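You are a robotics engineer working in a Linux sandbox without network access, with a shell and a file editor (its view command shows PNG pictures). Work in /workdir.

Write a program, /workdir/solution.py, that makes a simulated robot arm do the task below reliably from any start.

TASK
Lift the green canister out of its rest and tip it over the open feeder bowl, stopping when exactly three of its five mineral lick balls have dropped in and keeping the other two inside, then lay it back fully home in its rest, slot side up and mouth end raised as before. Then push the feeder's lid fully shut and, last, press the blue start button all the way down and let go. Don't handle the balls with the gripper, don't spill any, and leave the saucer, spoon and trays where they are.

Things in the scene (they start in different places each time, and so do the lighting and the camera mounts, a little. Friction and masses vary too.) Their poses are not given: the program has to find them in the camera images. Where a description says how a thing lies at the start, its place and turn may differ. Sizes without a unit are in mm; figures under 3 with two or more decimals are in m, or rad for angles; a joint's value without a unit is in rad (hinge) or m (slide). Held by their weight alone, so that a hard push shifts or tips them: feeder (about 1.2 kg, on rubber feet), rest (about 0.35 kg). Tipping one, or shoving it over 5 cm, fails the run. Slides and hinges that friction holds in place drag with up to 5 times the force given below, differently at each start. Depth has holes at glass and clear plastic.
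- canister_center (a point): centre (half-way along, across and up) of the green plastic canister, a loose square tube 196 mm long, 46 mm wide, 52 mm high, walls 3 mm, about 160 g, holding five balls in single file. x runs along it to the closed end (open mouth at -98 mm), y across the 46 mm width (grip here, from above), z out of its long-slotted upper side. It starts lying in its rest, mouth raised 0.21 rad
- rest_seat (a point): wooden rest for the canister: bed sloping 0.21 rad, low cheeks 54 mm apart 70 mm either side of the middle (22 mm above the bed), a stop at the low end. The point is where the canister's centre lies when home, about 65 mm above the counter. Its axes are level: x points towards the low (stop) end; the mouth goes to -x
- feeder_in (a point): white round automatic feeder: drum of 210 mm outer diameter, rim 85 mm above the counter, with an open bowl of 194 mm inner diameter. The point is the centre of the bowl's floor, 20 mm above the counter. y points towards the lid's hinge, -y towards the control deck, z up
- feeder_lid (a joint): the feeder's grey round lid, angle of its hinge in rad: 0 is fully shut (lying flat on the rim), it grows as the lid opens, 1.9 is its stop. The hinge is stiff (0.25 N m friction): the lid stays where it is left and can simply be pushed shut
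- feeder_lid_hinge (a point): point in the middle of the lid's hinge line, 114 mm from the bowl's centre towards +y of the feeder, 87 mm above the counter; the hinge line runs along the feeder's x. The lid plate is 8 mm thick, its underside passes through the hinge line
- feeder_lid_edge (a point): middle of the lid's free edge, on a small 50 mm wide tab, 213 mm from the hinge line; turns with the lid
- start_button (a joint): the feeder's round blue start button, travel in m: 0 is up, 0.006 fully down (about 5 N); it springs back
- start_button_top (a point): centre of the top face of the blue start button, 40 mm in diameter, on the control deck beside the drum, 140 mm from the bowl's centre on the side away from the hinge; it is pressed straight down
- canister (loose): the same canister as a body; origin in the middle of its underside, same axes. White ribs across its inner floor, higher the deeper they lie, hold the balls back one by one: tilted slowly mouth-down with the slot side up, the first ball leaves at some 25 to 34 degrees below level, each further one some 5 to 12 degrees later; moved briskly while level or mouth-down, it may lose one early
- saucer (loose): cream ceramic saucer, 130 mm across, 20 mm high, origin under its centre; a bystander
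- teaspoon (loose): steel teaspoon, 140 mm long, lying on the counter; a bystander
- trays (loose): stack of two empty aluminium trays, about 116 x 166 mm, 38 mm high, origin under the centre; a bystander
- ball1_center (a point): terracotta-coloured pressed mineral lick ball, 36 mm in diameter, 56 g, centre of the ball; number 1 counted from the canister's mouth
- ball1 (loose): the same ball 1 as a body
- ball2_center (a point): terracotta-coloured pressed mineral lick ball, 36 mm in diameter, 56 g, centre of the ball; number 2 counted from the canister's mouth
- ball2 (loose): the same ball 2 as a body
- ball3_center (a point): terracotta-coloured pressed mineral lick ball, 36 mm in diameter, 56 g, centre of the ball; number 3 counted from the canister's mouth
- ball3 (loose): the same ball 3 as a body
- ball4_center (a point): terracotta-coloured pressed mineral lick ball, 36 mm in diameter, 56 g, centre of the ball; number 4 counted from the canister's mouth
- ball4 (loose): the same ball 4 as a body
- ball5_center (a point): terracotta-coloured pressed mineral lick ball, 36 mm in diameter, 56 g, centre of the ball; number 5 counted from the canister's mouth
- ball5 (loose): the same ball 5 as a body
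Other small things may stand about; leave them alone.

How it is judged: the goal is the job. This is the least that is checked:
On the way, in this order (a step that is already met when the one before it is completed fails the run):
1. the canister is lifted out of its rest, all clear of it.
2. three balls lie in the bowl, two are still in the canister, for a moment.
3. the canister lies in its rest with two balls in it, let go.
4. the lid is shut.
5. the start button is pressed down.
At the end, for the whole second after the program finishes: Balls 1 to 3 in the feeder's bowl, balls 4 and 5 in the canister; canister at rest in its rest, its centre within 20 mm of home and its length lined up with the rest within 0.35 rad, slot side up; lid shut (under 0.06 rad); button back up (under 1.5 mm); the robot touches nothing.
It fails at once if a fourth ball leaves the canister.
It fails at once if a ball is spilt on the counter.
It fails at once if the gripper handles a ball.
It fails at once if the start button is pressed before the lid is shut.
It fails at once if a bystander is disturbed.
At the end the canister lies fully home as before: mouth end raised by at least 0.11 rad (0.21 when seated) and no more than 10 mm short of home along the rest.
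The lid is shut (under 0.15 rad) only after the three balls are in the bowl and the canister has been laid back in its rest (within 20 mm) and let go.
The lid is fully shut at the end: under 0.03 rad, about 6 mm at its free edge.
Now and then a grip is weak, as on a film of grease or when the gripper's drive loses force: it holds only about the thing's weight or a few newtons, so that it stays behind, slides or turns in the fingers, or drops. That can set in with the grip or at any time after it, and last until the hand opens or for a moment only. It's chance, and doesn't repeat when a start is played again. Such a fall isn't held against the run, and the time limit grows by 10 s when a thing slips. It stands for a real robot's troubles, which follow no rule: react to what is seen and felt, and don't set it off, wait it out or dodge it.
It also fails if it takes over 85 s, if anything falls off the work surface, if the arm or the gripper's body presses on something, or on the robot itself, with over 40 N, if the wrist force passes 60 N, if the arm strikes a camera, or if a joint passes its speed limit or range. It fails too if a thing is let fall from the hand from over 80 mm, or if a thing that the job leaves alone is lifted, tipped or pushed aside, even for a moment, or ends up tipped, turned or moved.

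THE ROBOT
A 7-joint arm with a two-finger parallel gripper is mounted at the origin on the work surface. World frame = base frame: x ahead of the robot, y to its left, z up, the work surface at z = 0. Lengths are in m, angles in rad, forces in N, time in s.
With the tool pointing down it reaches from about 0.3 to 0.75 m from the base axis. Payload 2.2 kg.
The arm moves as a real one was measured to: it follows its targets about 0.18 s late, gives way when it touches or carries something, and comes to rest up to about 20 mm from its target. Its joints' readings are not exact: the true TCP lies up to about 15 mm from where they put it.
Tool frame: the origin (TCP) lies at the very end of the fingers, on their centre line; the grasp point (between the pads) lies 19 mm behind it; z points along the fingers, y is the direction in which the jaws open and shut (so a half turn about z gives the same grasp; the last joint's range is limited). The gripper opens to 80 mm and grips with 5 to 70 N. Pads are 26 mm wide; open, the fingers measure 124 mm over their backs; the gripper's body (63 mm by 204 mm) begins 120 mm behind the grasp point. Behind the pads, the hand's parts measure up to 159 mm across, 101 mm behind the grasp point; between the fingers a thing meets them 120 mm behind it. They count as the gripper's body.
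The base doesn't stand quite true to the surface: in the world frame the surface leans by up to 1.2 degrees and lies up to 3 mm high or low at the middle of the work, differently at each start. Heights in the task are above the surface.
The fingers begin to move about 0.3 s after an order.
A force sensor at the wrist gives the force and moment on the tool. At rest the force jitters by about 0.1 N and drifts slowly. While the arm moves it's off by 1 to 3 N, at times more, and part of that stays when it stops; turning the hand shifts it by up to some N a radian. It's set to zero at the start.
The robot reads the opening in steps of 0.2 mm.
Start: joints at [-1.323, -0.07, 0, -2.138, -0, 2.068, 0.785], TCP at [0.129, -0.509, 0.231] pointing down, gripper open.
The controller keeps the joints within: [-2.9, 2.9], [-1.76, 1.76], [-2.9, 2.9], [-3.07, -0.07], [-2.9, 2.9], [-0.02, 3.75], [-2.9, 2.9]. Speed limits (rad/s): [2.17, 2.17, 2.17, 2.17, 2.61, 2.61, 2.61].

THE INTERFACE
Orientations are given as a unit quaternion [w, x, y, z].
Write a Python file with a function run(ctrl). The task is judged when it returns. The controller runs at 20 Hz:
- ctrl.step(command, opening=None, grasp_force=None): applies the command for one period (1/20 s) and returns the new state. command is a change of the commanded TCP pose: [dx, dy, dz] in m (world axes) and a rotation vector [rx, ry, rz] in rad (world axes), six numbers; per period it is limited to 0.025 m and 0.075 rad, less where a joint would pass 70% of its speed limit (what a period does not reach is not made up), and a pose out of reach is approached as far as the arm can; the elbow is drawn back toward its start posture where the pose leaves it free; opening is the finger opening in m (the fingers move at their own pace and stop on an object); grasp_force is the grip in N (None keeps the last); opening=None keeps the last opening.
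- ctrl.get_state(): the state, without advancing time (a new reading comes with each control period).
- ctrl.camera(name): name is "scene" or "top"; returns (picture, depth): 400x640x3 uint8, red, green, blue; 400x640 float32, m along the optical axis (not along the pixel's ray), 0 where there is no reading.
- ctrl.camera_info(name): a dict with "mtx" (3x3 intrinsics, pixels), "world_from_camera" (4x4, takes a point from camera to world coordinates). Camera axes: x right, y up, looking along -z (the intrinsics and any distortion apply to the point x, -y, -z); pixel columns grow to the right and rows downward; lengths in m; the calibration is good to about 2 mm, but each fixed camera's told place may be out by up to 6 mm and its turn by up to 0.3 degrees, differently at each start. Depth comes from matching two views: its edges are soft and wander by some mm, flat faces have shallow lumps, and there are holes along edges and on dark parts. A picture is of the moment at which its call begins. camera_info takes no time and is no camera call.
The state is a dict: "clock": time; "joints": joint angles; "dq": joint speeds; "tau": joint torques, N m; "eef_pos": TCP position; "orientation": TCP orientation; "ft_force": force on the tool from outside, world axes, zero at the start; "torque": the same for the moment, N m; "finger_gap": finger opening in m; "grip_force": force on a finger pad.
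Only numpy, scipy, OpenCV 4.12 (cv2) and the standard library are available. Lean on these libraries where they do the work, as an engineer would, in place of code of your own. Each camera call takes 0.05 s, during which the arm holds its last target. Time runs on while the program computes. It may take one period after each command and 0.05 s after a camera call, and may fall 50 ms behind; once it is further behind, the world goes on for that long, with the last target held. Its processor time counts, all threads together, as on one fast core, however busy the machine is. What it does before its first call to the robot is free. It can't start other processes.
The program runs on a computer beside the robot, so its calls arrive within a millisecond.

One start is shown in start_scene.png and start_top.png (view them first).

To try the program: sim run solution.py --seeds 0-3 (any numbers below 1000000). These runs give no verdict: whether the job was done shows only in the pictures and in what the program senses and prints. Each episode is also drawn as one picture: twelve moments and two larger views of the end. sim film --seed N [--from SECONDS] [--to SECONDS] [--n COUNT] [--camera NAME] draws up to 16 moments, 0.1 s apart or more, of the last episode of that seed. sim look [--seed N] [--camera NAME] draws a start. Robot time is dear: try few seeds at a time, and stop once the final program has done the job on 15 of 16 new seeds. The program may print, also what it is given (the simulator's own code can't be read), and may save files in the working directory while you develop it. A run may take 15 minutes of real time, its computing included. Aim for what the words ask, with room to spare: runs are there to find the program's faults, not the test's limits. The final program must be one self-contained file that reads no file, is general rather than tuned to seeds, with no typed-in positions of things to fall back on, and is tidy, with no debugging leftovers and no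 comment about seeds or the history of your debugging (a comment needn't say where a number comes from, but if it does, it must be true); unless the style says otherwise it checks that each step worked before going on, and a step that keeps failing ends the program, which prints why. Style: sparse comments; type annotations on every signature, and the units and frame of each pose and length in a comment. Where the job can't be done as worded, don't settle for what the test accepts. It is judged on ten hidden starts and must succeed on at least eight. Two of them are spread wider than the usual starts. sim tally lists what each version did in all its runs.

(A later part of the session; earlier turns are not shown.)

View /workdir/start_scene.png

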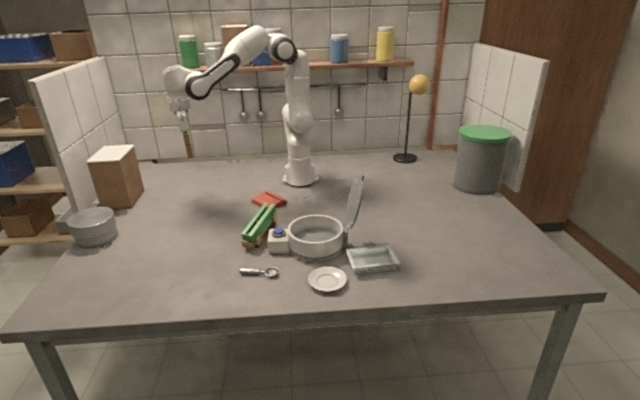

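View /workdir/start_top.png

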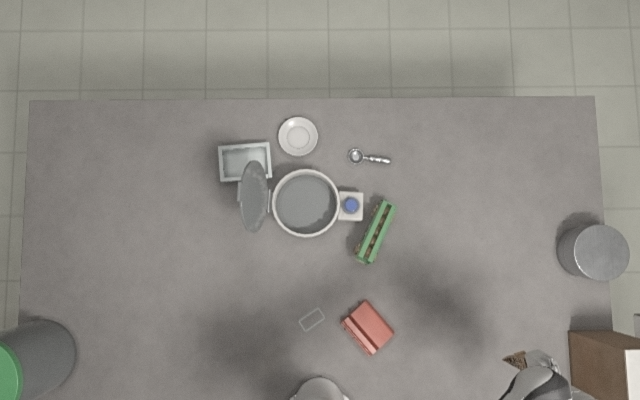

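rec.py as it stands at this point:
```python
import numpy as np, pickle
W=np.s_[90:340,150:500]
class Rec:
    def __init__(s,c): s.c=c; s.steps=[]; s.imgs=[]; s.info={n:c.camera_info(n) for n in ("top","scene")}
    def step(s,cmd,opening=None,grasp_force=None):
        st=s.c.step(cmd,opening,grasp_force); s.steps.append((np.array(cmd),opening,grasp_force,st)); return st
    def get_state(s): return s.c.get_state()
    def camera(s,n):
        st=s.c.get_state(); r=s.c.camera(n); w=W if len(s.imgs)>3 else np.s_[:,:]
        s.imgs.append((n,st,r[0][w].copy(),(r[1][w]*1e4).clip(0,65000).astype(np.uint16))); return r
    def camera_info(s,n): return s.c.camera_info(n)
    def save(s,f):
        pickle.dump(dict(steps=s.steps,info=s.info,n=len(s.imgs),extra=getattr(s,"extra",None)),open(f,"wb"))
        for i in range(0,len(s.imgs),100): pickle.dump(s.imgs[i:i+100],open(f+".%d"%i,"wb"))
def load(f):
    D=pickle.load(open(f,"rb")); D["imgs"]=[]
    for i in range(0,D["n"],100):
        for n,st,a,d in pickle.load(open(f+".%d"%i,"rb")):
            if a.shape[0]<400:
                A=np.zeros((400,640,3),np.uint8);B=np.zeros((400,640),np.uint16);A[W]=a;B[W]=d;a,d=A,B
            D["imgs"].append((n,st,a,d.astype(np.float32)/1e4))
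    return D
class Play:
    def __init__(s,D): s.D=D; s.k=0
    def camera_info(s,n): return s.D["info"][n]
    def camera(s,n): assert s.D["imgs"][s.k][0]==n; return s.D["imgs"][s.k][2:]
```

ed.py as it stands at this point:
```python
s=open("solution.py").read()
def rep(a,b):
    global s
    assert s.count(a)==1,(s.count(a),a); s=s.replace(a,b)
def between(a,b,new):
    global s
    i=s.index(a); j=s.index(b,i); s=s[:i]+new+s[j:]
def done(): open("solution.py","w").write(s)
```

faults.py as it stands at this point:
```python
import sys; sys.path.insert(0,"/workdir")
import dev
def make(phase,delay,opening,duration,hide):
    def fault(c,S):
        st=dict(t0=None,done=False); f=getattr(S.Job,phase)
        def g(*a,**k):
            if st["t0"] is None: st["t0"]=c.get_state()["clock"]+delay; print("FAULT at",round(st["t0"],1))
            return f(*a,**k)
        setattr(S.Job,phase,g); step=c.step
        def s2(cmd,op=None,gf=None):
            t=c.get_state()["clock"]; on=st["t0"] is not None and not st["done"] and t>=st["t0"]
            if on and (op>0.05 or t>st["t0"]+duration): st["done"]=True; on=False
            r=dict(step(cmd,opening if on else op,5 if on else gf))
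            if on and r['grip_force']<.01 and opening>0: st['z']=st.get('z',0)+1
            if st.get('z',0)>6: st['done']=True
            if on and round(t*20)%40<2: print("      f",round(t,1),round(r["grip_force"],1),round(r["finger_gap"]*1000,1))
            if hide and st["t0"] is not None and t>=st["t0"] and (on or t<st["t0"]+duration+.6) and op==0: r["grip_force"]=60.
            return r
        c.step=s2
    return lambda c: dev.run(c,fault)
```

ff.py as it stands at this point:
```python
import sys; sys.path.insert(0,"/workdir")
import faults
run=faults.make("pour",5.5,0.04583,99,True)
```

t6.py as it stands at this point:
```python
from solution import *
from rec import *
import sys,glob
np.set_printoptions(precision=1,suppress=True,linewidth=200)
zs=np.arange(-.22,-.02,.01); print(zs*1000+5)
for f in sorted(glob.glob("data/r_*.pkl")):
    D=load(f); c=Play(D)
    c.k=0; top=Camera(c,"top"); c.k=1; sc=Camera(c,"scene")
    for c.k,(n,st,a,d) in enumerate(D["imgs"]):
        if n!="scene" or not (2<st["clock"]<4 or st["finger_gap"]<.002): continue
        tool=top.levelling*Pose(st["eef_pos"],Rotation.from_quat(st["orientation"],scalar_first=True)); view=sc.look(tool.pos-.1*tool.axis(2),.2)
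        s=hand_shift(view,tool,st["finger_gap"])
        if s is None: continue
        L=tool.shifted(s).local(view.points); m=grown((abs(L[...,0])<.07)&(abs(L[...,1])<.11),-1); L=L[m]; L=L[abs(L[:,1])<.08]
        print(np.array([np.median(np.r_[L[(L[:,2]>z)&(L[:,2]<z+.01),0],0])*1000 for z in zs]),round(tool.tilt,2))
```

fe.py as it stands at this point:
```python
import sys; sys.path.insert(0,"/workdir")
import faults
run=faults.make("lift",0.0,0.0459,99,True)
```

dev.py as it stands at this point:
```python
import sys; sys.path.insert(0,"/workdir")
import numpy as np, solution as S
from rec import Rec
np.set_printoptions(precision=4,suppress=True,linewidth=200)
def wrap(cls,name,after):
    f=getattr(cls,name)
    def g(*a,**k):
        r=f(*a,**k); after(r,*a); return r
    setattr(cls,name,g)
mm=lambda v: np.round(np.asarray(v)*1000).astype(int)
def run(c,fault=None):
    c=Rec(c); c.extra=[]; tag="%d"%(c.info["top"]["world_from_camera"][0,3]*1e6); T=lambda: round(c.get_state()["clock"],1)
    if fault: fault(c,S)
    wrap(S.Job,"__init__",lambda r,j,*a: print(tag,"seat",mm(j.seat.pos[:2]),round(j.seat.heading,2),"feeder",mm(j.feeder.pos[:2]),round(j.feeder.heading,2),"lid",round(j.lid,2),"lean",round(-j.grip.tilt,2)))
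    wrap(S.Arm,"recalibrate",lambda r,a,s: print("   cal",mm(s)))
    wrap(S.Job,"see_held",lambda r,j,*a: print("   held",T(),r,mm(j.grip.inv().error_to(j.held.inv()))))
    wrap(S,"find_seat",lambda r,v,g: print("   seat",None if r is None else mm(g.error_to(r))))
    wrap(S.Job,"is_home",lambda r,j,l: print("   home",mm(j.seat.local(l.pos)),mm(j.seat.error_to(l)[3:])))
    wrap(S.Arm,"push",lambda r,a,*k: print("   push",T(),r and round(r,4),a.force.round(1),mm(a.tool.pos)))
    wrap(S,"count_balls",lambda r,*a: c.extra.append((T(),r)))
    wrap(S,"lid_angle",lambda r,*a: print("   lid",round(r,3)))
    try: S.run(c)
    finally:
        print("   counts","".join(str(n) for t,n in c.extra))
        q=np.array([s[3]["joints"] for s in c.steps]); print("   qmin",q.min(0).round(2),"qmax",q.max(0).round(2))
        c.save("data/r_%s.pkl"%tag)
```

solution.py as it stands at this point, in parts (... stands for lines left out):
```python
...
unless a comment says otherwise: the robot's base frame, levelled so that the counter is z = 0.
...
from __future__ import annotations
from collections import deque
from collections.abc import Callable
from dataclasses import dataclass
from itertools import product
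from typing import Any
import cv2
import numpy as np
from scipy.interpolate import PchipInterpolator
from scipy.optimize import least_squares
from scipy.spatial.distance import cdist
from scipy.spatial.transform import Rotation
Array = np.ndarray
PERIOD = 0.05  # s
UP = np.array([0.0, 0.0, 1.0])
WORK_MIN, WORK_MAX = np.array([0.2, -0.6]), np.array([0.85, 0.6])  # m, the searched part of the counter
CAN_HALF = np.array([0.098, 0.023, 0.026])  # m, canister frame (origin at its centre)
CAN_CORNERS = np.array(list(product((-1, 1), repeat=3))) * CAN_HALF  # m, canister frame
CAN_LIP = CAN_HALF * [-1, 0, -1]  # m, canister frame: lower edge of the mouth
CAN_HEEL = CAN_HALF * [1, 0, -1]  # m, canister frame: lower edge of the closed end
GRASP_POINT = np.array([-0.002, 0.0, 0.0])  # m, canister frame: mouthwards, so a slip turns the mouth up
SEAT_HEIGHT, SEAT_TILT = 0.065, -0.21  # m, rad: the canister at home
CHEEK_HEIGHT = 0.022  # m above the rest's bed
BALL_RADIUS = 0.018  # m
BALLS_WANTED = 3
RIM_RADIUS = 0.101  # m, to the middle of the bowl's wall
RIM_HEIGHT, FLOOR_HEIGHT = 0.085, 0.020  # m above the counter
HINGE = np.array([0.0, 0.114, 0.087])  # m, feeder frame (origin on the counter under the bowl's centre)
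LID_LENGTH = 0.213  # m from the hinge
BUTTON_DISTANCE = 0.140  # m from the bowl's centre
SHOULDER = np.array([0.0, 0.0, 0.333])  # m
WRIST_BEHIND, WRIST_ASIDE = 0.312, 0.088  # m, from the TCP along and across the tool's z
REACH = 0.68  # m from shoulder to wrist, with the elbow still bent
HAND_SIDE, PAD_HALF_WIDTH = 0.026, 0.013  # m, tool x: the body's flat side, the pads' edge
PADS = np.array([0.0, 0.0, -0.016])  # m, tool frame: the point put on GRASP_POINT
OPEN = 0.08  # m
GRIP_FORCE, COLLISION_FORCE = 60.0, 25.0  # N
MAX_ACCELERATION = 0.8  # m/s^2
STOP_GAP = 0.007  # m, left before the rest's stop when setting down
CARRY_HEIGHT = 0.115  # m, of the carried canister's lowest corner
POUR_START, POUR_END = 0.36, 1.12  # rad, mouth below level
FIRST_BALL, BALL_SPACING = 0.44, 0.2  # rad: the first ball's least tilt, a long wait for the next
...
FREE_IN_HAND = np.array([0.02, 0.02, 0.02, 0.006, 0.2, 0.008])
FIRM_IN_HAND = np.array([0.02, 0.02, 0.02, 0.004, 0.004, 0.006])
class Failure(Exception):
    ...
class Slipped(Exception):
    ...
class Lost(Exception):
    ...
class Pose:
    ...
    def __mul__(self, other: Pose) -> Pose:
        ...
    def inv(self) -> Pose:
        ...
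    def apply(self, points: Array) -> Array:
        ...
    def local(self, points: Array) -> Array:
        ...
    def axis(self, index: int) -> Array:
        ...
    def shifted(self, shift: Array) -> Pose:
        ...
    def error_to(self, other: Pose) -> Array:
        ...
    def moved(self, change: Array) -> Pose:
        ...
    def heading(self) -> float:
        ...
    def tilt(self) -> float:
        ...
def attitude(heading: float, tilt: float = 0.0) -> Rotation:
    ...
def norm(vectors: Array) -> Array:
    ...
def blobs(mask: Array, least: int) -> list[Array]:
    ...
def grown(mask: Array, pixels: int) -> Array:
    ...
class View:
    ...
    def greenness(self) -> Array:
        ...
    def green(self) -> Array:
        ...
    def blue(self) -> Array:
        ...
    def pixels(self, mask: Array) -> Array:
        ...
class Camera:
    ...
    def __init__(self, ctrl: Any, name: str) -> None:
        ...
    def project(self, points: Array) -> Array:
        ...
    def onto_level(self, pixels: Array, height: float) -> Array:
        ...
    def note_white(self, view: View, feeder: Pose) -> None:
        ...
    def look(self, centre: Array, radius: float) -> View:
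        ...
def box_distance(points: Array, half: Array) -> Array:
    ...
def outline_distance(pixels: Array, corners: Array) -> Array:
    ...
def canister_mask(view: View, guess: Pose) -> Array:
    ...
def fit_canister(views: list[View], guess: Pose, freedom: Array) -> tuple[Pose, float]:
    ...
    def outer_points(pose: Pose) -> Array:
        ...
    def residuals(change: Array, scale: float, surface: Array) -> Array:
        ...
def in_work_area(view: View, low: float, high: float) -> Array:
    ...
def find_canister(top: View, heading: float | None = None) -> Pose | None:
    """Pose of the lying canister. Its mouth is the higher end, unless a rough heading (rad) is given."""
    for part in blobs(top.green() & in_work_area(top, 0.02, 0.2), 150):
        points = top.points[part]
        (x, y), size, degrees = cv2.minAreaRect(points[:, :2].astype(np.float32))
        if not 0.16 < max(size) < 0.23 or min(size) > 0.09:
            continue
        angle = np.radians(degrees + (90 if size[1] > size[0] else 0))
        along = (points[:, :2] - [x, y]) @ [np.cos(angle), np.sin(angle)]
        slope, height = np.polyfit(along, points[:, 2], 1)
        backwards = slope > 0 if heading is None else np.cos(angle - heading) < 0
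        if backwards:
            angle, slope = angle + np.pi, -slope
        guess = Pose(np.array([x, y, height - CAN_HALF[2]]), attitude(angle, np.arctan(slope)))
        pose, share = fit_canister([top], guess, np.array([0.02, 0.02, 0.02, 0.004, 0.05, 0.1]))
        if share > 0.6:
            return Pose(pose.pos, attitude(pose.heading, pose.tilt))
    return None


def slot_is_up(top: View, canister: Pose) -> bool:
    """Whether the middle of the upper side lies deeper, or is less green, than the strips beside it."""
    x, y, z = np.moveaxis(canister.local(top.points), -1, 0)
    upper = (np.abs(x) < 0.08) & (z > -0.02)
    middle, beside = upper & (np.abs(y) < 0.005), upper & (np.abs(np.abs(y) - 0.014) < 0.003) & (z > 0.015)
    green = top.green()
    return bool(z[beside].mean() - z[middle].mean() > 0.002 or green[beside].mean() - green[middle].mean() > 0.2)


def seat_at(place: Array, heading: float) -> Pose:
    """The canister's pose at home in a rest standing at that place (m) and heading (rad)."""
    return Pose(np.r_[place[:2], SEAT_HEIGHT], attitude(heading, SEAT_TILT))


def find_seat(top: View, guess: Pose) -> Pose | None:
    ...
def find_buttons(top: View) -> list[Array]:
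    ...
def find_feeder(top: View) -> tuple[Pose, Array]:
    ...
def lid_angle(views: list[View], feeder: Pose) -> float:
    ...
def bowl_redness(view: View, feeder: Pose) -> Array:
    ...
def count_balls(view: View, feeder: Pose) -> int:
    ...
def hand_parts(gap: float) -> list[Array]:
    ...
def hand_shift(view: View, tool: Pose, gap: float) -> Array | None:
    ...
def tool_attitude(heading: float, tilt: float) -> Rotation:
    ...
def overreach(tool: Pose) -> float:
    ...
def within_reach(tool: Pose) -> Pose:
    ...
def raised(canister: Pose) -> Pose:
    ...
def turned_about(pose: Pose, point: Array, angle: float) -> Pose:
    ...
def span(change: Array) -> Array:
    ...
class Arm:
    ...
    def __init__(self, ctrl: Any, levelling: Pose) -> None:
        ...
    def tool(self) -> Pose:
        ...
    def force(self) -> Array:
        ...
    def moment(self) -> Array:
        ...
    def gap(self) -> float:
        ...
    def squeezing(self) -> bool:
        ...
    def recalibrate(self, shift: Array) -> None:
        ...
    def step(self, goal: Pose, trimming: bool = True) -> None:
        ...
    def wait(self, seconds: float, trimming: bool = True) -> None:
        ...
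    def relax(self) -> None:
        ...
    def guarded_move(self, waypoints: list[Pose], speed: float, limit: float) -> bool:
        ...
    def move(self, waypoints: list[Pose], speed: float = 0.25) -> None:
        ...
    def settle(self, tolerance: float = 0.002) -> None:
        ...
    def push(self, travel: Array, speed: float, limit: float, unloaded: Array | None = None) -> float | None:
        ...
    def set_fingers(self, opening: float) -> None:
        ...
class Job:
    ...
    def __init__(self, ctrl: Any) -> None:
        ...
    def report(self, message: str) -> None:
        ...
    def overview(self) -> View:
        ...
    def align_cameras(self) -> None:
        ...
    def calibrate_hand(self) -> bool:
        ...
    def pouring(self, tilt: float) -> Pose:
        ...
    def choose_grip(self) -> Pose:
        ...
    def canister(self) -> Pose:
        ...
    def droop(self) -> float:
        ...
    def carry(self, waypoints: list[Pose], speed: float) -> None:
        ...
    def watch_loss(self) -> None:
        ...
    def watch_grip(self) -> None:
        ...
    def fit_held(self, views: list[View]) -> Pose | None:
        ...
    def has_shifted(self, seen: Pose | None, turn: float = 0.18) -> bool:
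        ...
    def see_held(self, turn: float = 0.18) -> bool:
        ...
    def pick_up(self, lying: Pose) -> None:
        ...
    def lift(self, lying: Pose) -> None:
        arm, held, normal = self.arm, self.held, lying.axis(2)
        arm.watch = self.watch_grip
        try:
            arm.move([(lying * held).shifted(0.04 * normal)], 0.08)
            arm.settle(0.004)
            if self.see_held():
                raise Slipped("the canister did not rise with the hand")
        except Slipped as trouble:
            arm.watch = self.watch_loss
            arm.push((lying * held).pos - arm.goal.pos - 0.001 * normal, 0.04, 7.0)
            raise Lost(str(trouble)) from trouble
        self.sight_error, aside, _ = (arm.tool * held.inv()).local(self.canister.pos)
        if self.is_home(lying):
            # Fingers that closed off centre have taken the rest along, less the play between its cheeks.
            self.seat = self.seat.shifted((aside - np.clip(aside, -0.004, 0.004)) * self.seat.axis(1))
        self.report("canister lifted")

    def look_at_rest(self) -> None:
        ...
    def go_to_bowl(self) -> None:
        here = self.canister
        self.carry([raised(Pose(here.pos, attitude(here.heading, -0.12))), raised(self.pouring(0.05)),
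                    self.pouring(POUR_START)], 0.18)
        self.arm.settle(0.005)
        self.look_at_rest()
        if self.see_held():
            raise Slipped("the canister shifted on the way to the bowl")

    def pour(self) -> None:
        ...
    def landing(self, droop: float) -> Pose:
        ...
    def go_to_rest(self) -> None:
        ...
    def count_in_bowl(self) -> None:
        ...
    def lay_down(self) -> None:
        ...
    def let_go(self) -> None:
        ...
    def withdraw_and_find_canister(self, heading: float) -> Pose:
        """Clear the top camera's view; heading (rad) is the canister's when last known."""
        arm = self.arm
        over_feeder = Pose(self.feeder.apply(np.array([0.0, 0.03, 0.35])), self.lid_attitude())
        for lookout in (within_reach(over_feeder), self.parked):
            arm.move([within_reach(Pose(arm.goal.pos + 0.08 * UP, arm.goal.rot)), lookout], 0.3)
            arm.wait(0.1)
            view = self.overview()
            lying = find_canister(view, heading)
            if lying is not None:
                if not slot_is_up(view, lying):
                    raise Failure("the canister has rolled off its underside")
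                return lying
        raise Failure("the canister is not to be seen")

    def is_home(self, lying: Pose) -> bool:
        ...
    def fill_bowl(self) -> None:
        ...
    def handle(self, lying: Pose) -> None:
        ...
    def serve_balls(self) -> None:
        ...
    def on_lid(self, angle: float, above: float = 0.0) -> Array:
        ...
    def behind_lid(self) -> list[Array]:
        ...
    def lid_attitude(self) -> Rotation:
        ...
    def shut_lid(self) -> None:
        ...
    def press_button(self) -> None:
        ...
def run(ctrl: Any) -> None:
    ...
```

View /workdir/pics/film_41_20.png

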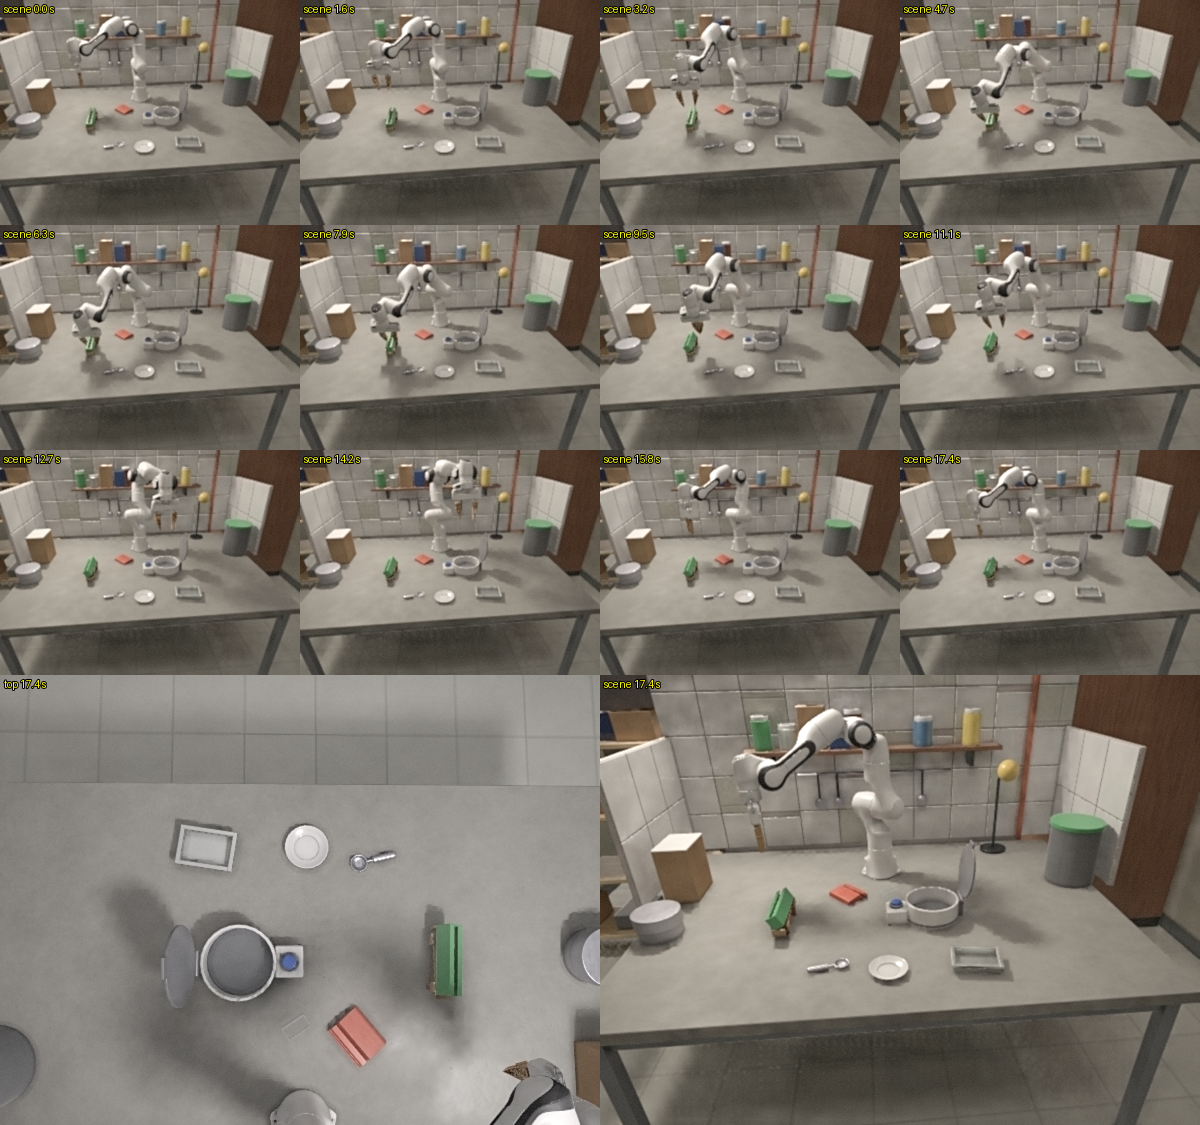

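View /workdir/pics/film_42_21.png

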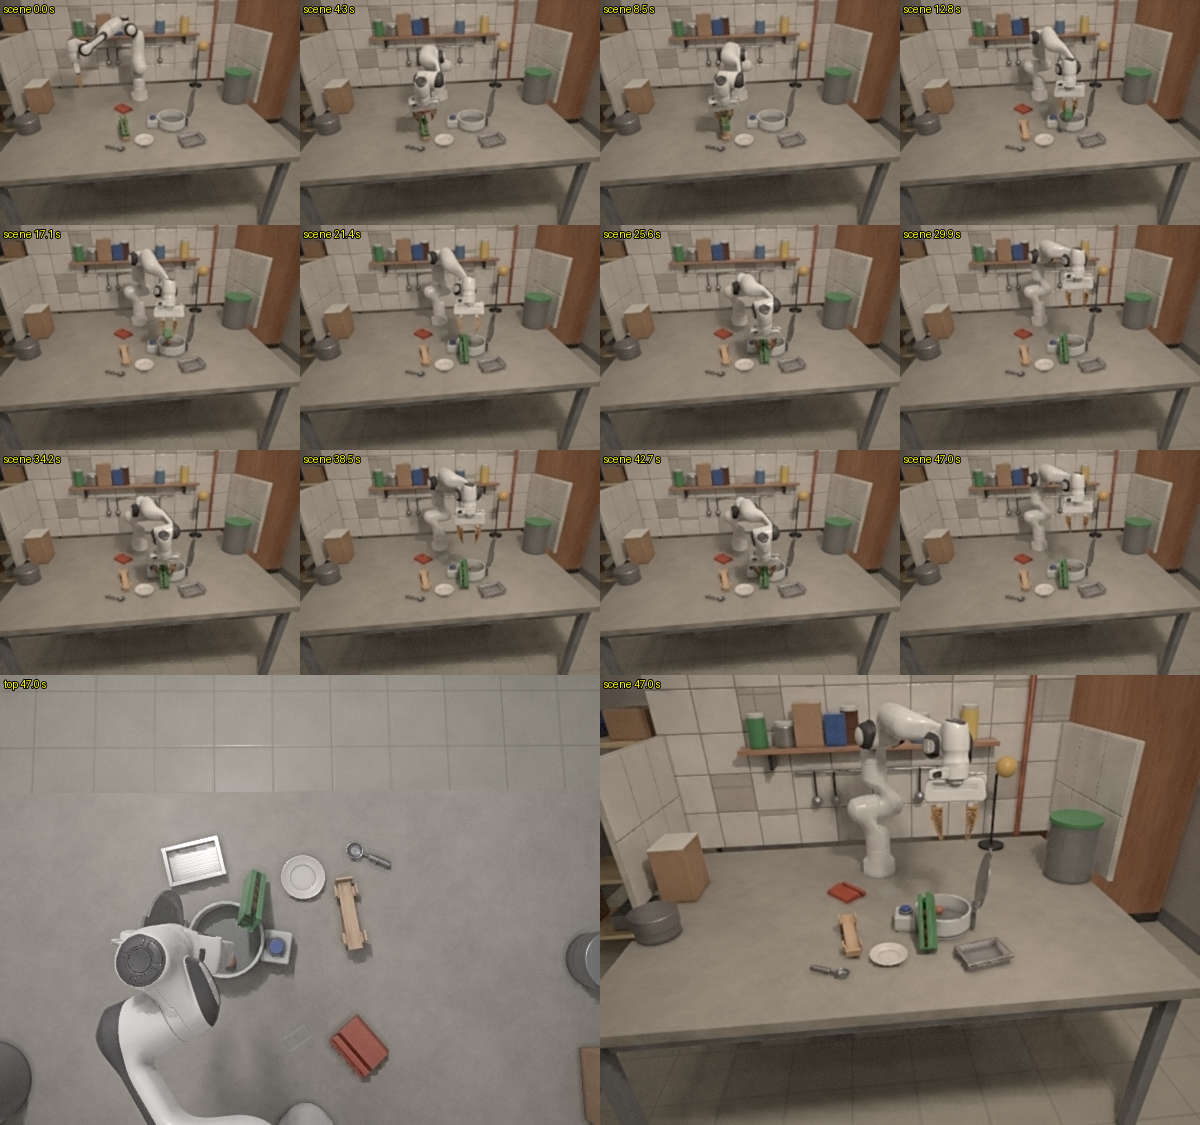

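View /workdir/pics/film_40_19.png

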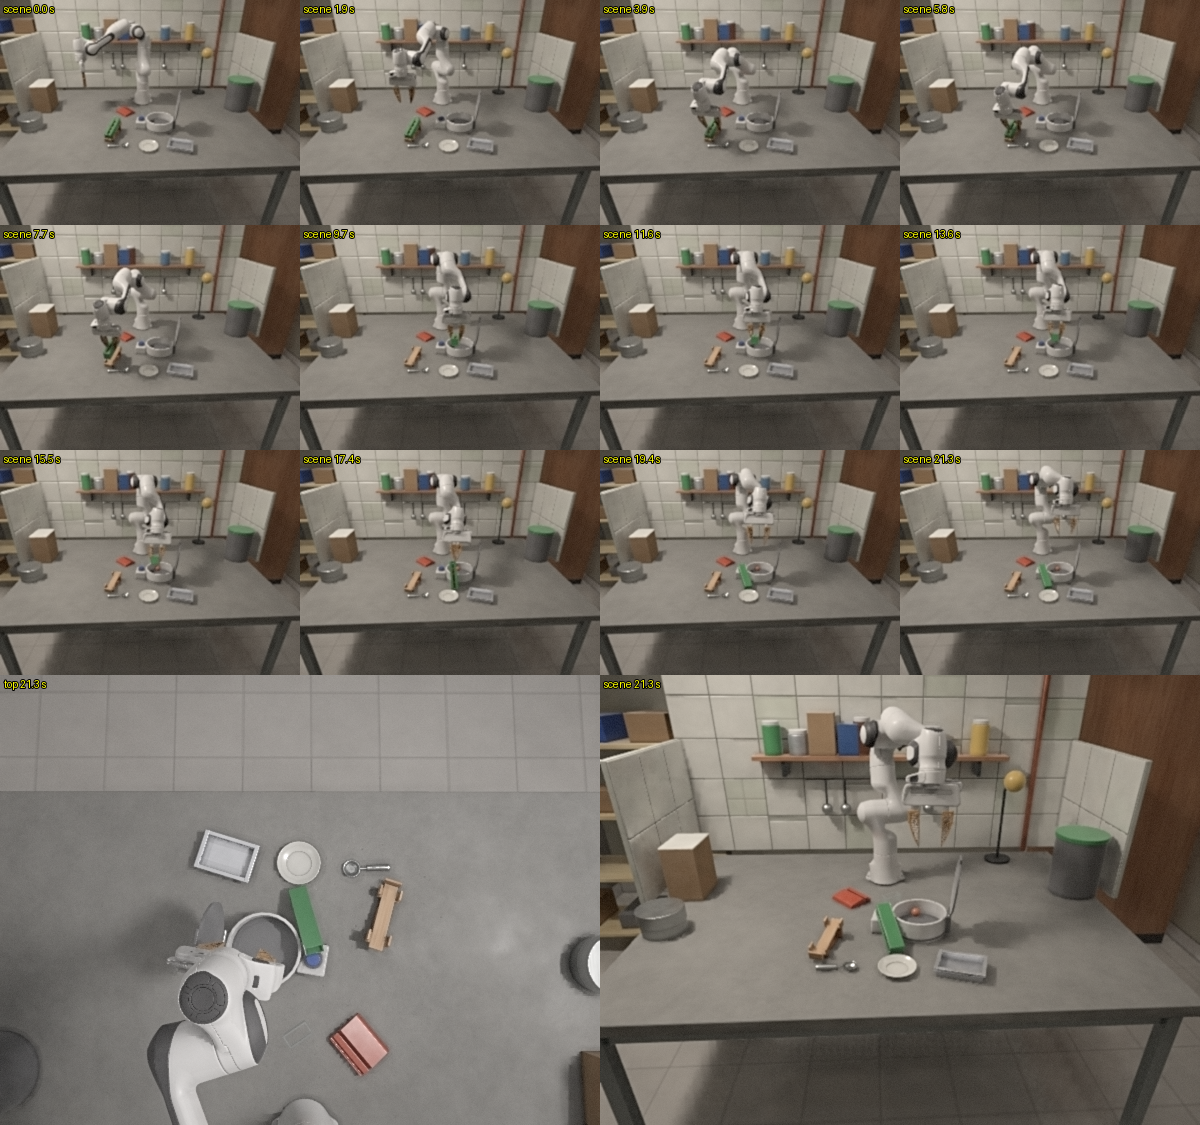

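```bash
cd /workdir; python3 - <<'E'
from rec import *
import os,glob
f=max(glob.glob("data/r_*.pkl"),key=os.path.getmtime); D=load(f)
print([(round(s["clock"],1),round(s["finger_gap"]*1000,1),round(s["grip_force"]),s["ft_force"].round()) for _,_,_,s in D["steps"] if 26.9<s["clock"]<27.7][::2])
from ed import *
rep("if not 0.16 < max(size) < 0.23 or min(size) > 0.09:","if not 0.13 < max(size) < 0.23 or min(size) > 0.1:")
rep("        if share > 0.6:\n","        if share > 0.35:\n")
rep('"""Pose of the lying canister. Its mouth is the higher end, unless a rough heading (rad) is given."""','"""Pose of the canister, taken to be unrolled. Its mouth is the higher end, unless a rough heading (rad) is given."""')
between("def slot_is_up","def seat_at",'''def shows_slot(top: View, canister: Pose) -> bool:
    """Whether the middle of the pose's +z side lies deeper, or is less green, than the strips beside it."""
    points, eye = canister.local(top.points), canister.local(top.camera.pose.pos)
    x, y, _ = np.moveaxis(eye + (points - eye) * (CAN_HALF[2] - eye[2]) / (points[..., 2:] - eye[2]), -1, 0)
    upper = (np.abs(x) < 0.08) & (points[..., 2] > -0.03)
    middle, beside = upper & (np.abs(y) < 0.005), upper & (np.abs(np.abs(y) - 0.014) < 0.003)
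    if min(middle.sum(), beside.sum()) < 20:
        return False
    height, green = points[..., 2], top.green()
    return bool(height[beside].mean() - height[middle].mean() > 0.003
                or green[beside].mean() - green[middle].mean() > 0.2)


def find_roll(top: View, side: View, unrolled: Pose) -> Pose | None:
    """The pose of a fallen canister with its roll; None if the slot does not face upwards."""
    guesses = [Pose(unrolled.pos, unrolled.rot * Rotation.from_euler("x", roll)) for roll in np.linspace(-0.9, 0.9, 5)]
    fits = [fit_canister([top, side], guess, np.array([0.02, 0.02, 0.02, 0.05, 0.1, 0.1])) for guess in guesses]
    for pose, share in sorted(fits, key=lambda fit: -fit[1]):
        if share > 0.6 and abs(pose.axis(1)[2]) < 0.85 and shows_slot(top, pose):
            return pose
    return None


''')
rep("""            if lying is not None:
                if not slot_is_up(view, lying):
                    raise Failure("the canister has rolled off its underside")
                return lying
""","""            if lying is None:
                continue
            if not (self.is_home(lying) and shows_slot(view, lying)):
                lying = find_roll(view, self.scene.look(lying.pos, 0.2), lying)
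            if lying is None:
                raise Failure("the canister has fallen on its side or its back")
            return lying
""")
rep("""            if self.see_held():
                raise Slipped("the canister did not rise with the hand")
""","""            shifted = self.see_held(0.13)
            self.sight_error, aside, rise = (arm.tool * held.inv()).local(self.canister.pos)
            if shifted or rise < -0.008:
                raise Slipped("the canister did not rise with the hand")
""")
rep("        self.sight_error, aside, _ = (arm.tool * held.inv()).local(self.canister.pos)\n","")
done()
E
F='grep -v -e "   lid" -e printed -e counts -e "  f "'
mk(){ printf 'import sys; sys.path.insert(0,"/workdir")\nimport faults\nrun=faults.make(%s)\n' "$2" > $1.py; }
mk fg '"go_to_bowl",0.0,0.047,0.6,True'
sed -i 's/    wrap(S,"lid_angle"/    wrap(S,"find_roll",lambda r,*a: print("   roll",r and (mm(r.pos),r.rot.as_euler("ZYX"))))\n    wrap(S,"lid_angle"/' dev.py
sim run fe.py --seeds 20 | eval $F; sim run ff.py --seeds 21 | eval $F; sim run fg.py --seeds 22 | eval $F
```

```text
[(26.9, 80.0, 1, array([3., 0., 2.])), (27.0, 80.0, 1, array([3., 0., 2.])), (27.1, 80.0, 1, array([2., 0., 2.])), (27.2, 73.9, 1, array([2., 2., 3.])), (27.3, 64.3, 4, array([ 2., -2.,  6.])), (27.4, 56.3, 59, array([ 3., -1.,  4.])), (27.5, 56.3, 59, array([ 3., -0.,  3.])), (27.6, 56.3, 59, array([ 3., -0.,  3.]))]
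seed 20: ran (64.68 s, 0.13 s of it while the program computed)
  peaks (forces smoothed over 0.04 s; joint_speed as a share of its limit): {'wrist_N': 17.89, 'joint_speed': 0.64}
       cal [-6  0  7]
    FAULT at 6.7
       held 7.7 False [12 -6 13 -3 -1 -8]
       push 8.8 None [-0.1 -1.5  2.7] [ 426 -406   78]
      8.8 s  the canister did not rise with the hand
       home [ 4 -5 28] [ -7 -96 -37]
       roll (array([ 445, -412,   84]), array([-0.0752,  0.1021,  0.4583]))
       cal [2 2 2]
       held 19.9 False [  2  -1   0  -2 -50  -4]
       home [ 6 -4 21] [ 445 -134  -96]
     19.8 s  canister lifted
       home [ 6 -4 21] [ 445 -134  -96]
     19.8 s  0 balls in the bowl
       seat [0 4 0 0 0 5]
       held 25.5 False [-12   1   9  -1 -54  -2]
     29.7 s  ball 1 dropped at 32 degrees
     32.9 s  ball 2 dropped at 40 degrees
     36.6 s  ball 3 dropped at 47 degrees
     41.8 s  3 balls in the bowl
       held 42.0 False [  4  -3   0  -3 -56  -6]
       push 44.3 0.0004 [-1.  -0.   1.3] [ 417 -409   62]
     46.1 s  canister laid down
       home [ 4 -3  1] [ 0 -8  6]
       home [ 4 -3  1] [ 0 -8  6]
     49.5 s  canister home
       push 56.4 0.0198 [-6.3  0.9 13.3] [437 114 106]
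       cal [-9 -1 -1]
       push 62.0 0.007 [-7.1 -1.2 10.9] [447  35  86]
     63.4 s  button pressed, 7 mm of travel felt
       qmin [-1.32 -0.41 -0.32 -2.69 -0.66  1.18 -0.08] qmax [ 0.45  1.1   0.53 -0.62  0.18  2.95  1.67]
seed 20 drawn, picture: /workdir/pics/film_43_20.png
1 run
seed 21: stopped at 95.01 s: out of time (95.01 s, 1.38 s of it while the program computed)
  peaks (forces smoothed over 0.04 s; joint_speed as a share of its limit): {'wrist_N': 15.01, 'joint_speed': 0.63}
       cal [ 1  8 11]
       push 7.4 None [ 0.3 -2.3 -0.4] [ 598 -139   55]
      7.4 s  the grip lost its force
       home [ 0  4 -1] [  2 -15   0]
       cal [ 0  1 -1]
       held 17.5 False [ 5 -7 -2  0 -4  4]
       home [ 0  4 -1] [  2 -15   0]
     17.4 s  canister lifted
       home [ 0  1 -1] [  2 -15   0]
       seat [  1   5   0   0   0 -12]
       held 20.7 False [-6 -1  5  1 -6  9]
    FAULT at 26.2
     25.4 s  ball 1 dropped at 32 degrees
     27.2 s  ball 2 dropped at 36 degrees
     29.6 s  the canister left the fingers
       home [ 56 259  31] [ -23  474 -139]
       roll (array([636, 132,  90]), array([0.0678, 0.7691, 0.7288]))
       cal [-1  4  2]
       held 40.0 False [   5   -1    2   -1 -501   -4]
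       home [ 55 258  38] [ 600  593 -396]
     39.9 s  canister lifted
       home [ 55 258  38] [ 600  593 -396]
     39.9 s  1 balls in the bowl
       seat [0 3 0 0 0 3]
       held 44.3 False [   7   -4    5   -5 -503   -5]
       push 46.8 0.0005 [-0.8  0.1 -0.7] [ 610 -135  101]
     50.3 s  canister laid down
       home [-2 -4  0] [ -3  26 -13]
       cal [ 1 -4 -1]
       held 60.3 False [ 7 -7 -2  2  1 11]
       home [-2 -4  0] [ -3  26 -13]
     60.2 s  canister lifted
       home [-2 -7  0] [ -3  26 -13]
       seat [ -1  -1   0   0   0 -34]
       held 63.4 False [-5  2  2  2  1 14]
     66.5 s  ball 2 dropped at 38 degrees
     71.0 s  ball 3 dropped at 46 degrees
     74.8 s  3 balls in the bowl
       held 75.0 False [10 -5 -3 -2  1  4]
       push 76.6 -0.0004 [-0.4  0.6  0.7] [ 590 -136   75]
       push 79.1 0.0011 [-1.2  0.8  1.1] [ 585 -141   55]
     80.5 s  canister laid down
       home [ 7 -3  0] [-1 11 15]
       home [ 7 -3  0] [-1 11 15]
     83.5 s  canister home
       push 90.9 0.0277 [-1.   1.3 12.2] [526 155 101]
       cal [-3  3 -3]
       qmin [-1.32 -0.14 -0.14 -2.43 -0.65  1.34  0.09] qmax [ 0.58  1.06  0.37 -0.83  0.48  2.72  1.8 ]
seed 21 drawn, picture: /workdir/pics/film_44_21.png
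1 run
seed 22: ran (61.46 s, 0.16 s of it while the program computed)
  peaks (forces smoothed over 0.04 s; joint_speed as a share of its limit): {'wrist_N': 15.53, 'joint_speed': 0.64}
       cal [-6  4  4]
       held 7.5 False [ 6 -6 -4  4  0  9]
       home [0 0 0] [0 0 0]
      7.5 s  canister lifted
       home [ 0 -2  0] [0 0 0]
    FAULT at 7.5
      8.7 s  the canister left the fingers
       home [10 -1 13] [ -51 -111   62]
       roll (array([ 624, -108,   76]), array([-0.4093,  0.1142,  0.2713]))
       cal [ 0  1 -1]
       held 19.2 False [ 4 -4  3  2  6  5]
       home [10  0 14] [ 203 -199    9]
     19.1 s  canister lifted
       home [10  0 14] [ 203 -199    9]
     19.1 s  0 balls in the bowl
       seat [-1 -1  0  0  0 -8]
       held 22.9 False [-3  1  7  0  6  5]
     27.4 s  ball 1 dropped at 31 degrees
     30.5 s  ball 2 dropped at 40 degrees
     34.4 s  ball 3 dropped at 47 degrees
     38.2 s  3 balls in the bowl
       held 38.4 False [ 8 -5  0  3  7  7]
       push 40.9 0.0004 [-0.2 -0.4  0.1] [591 -97  60]
     42.6 s  canister laid down
       home [ 4  0 -2] [ -5 -10  28]
       home [ 4  0 -2] [ -5 -10  28]
     45.6 s  canister home
       push 52.9 0.0272 [-3.1 -1.1 12.9] [486 163  99]
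       cal [-3 -4  3]
       push 58.8 0.0068 [-5.2 -1.3 11.4] [498  87  83]
     60.2 s  button pressed, 7 mm of travel felt
       qmin [-1.32 -0.17 -0.12 -2.49 -0.62  1.33  0.63] qmax [ 0.55  1.    0.42 -0.88  0.26  2.87  1.63]
seed 22 drawn, picture: /workdir/pics/film_45_22.png
1 run
```

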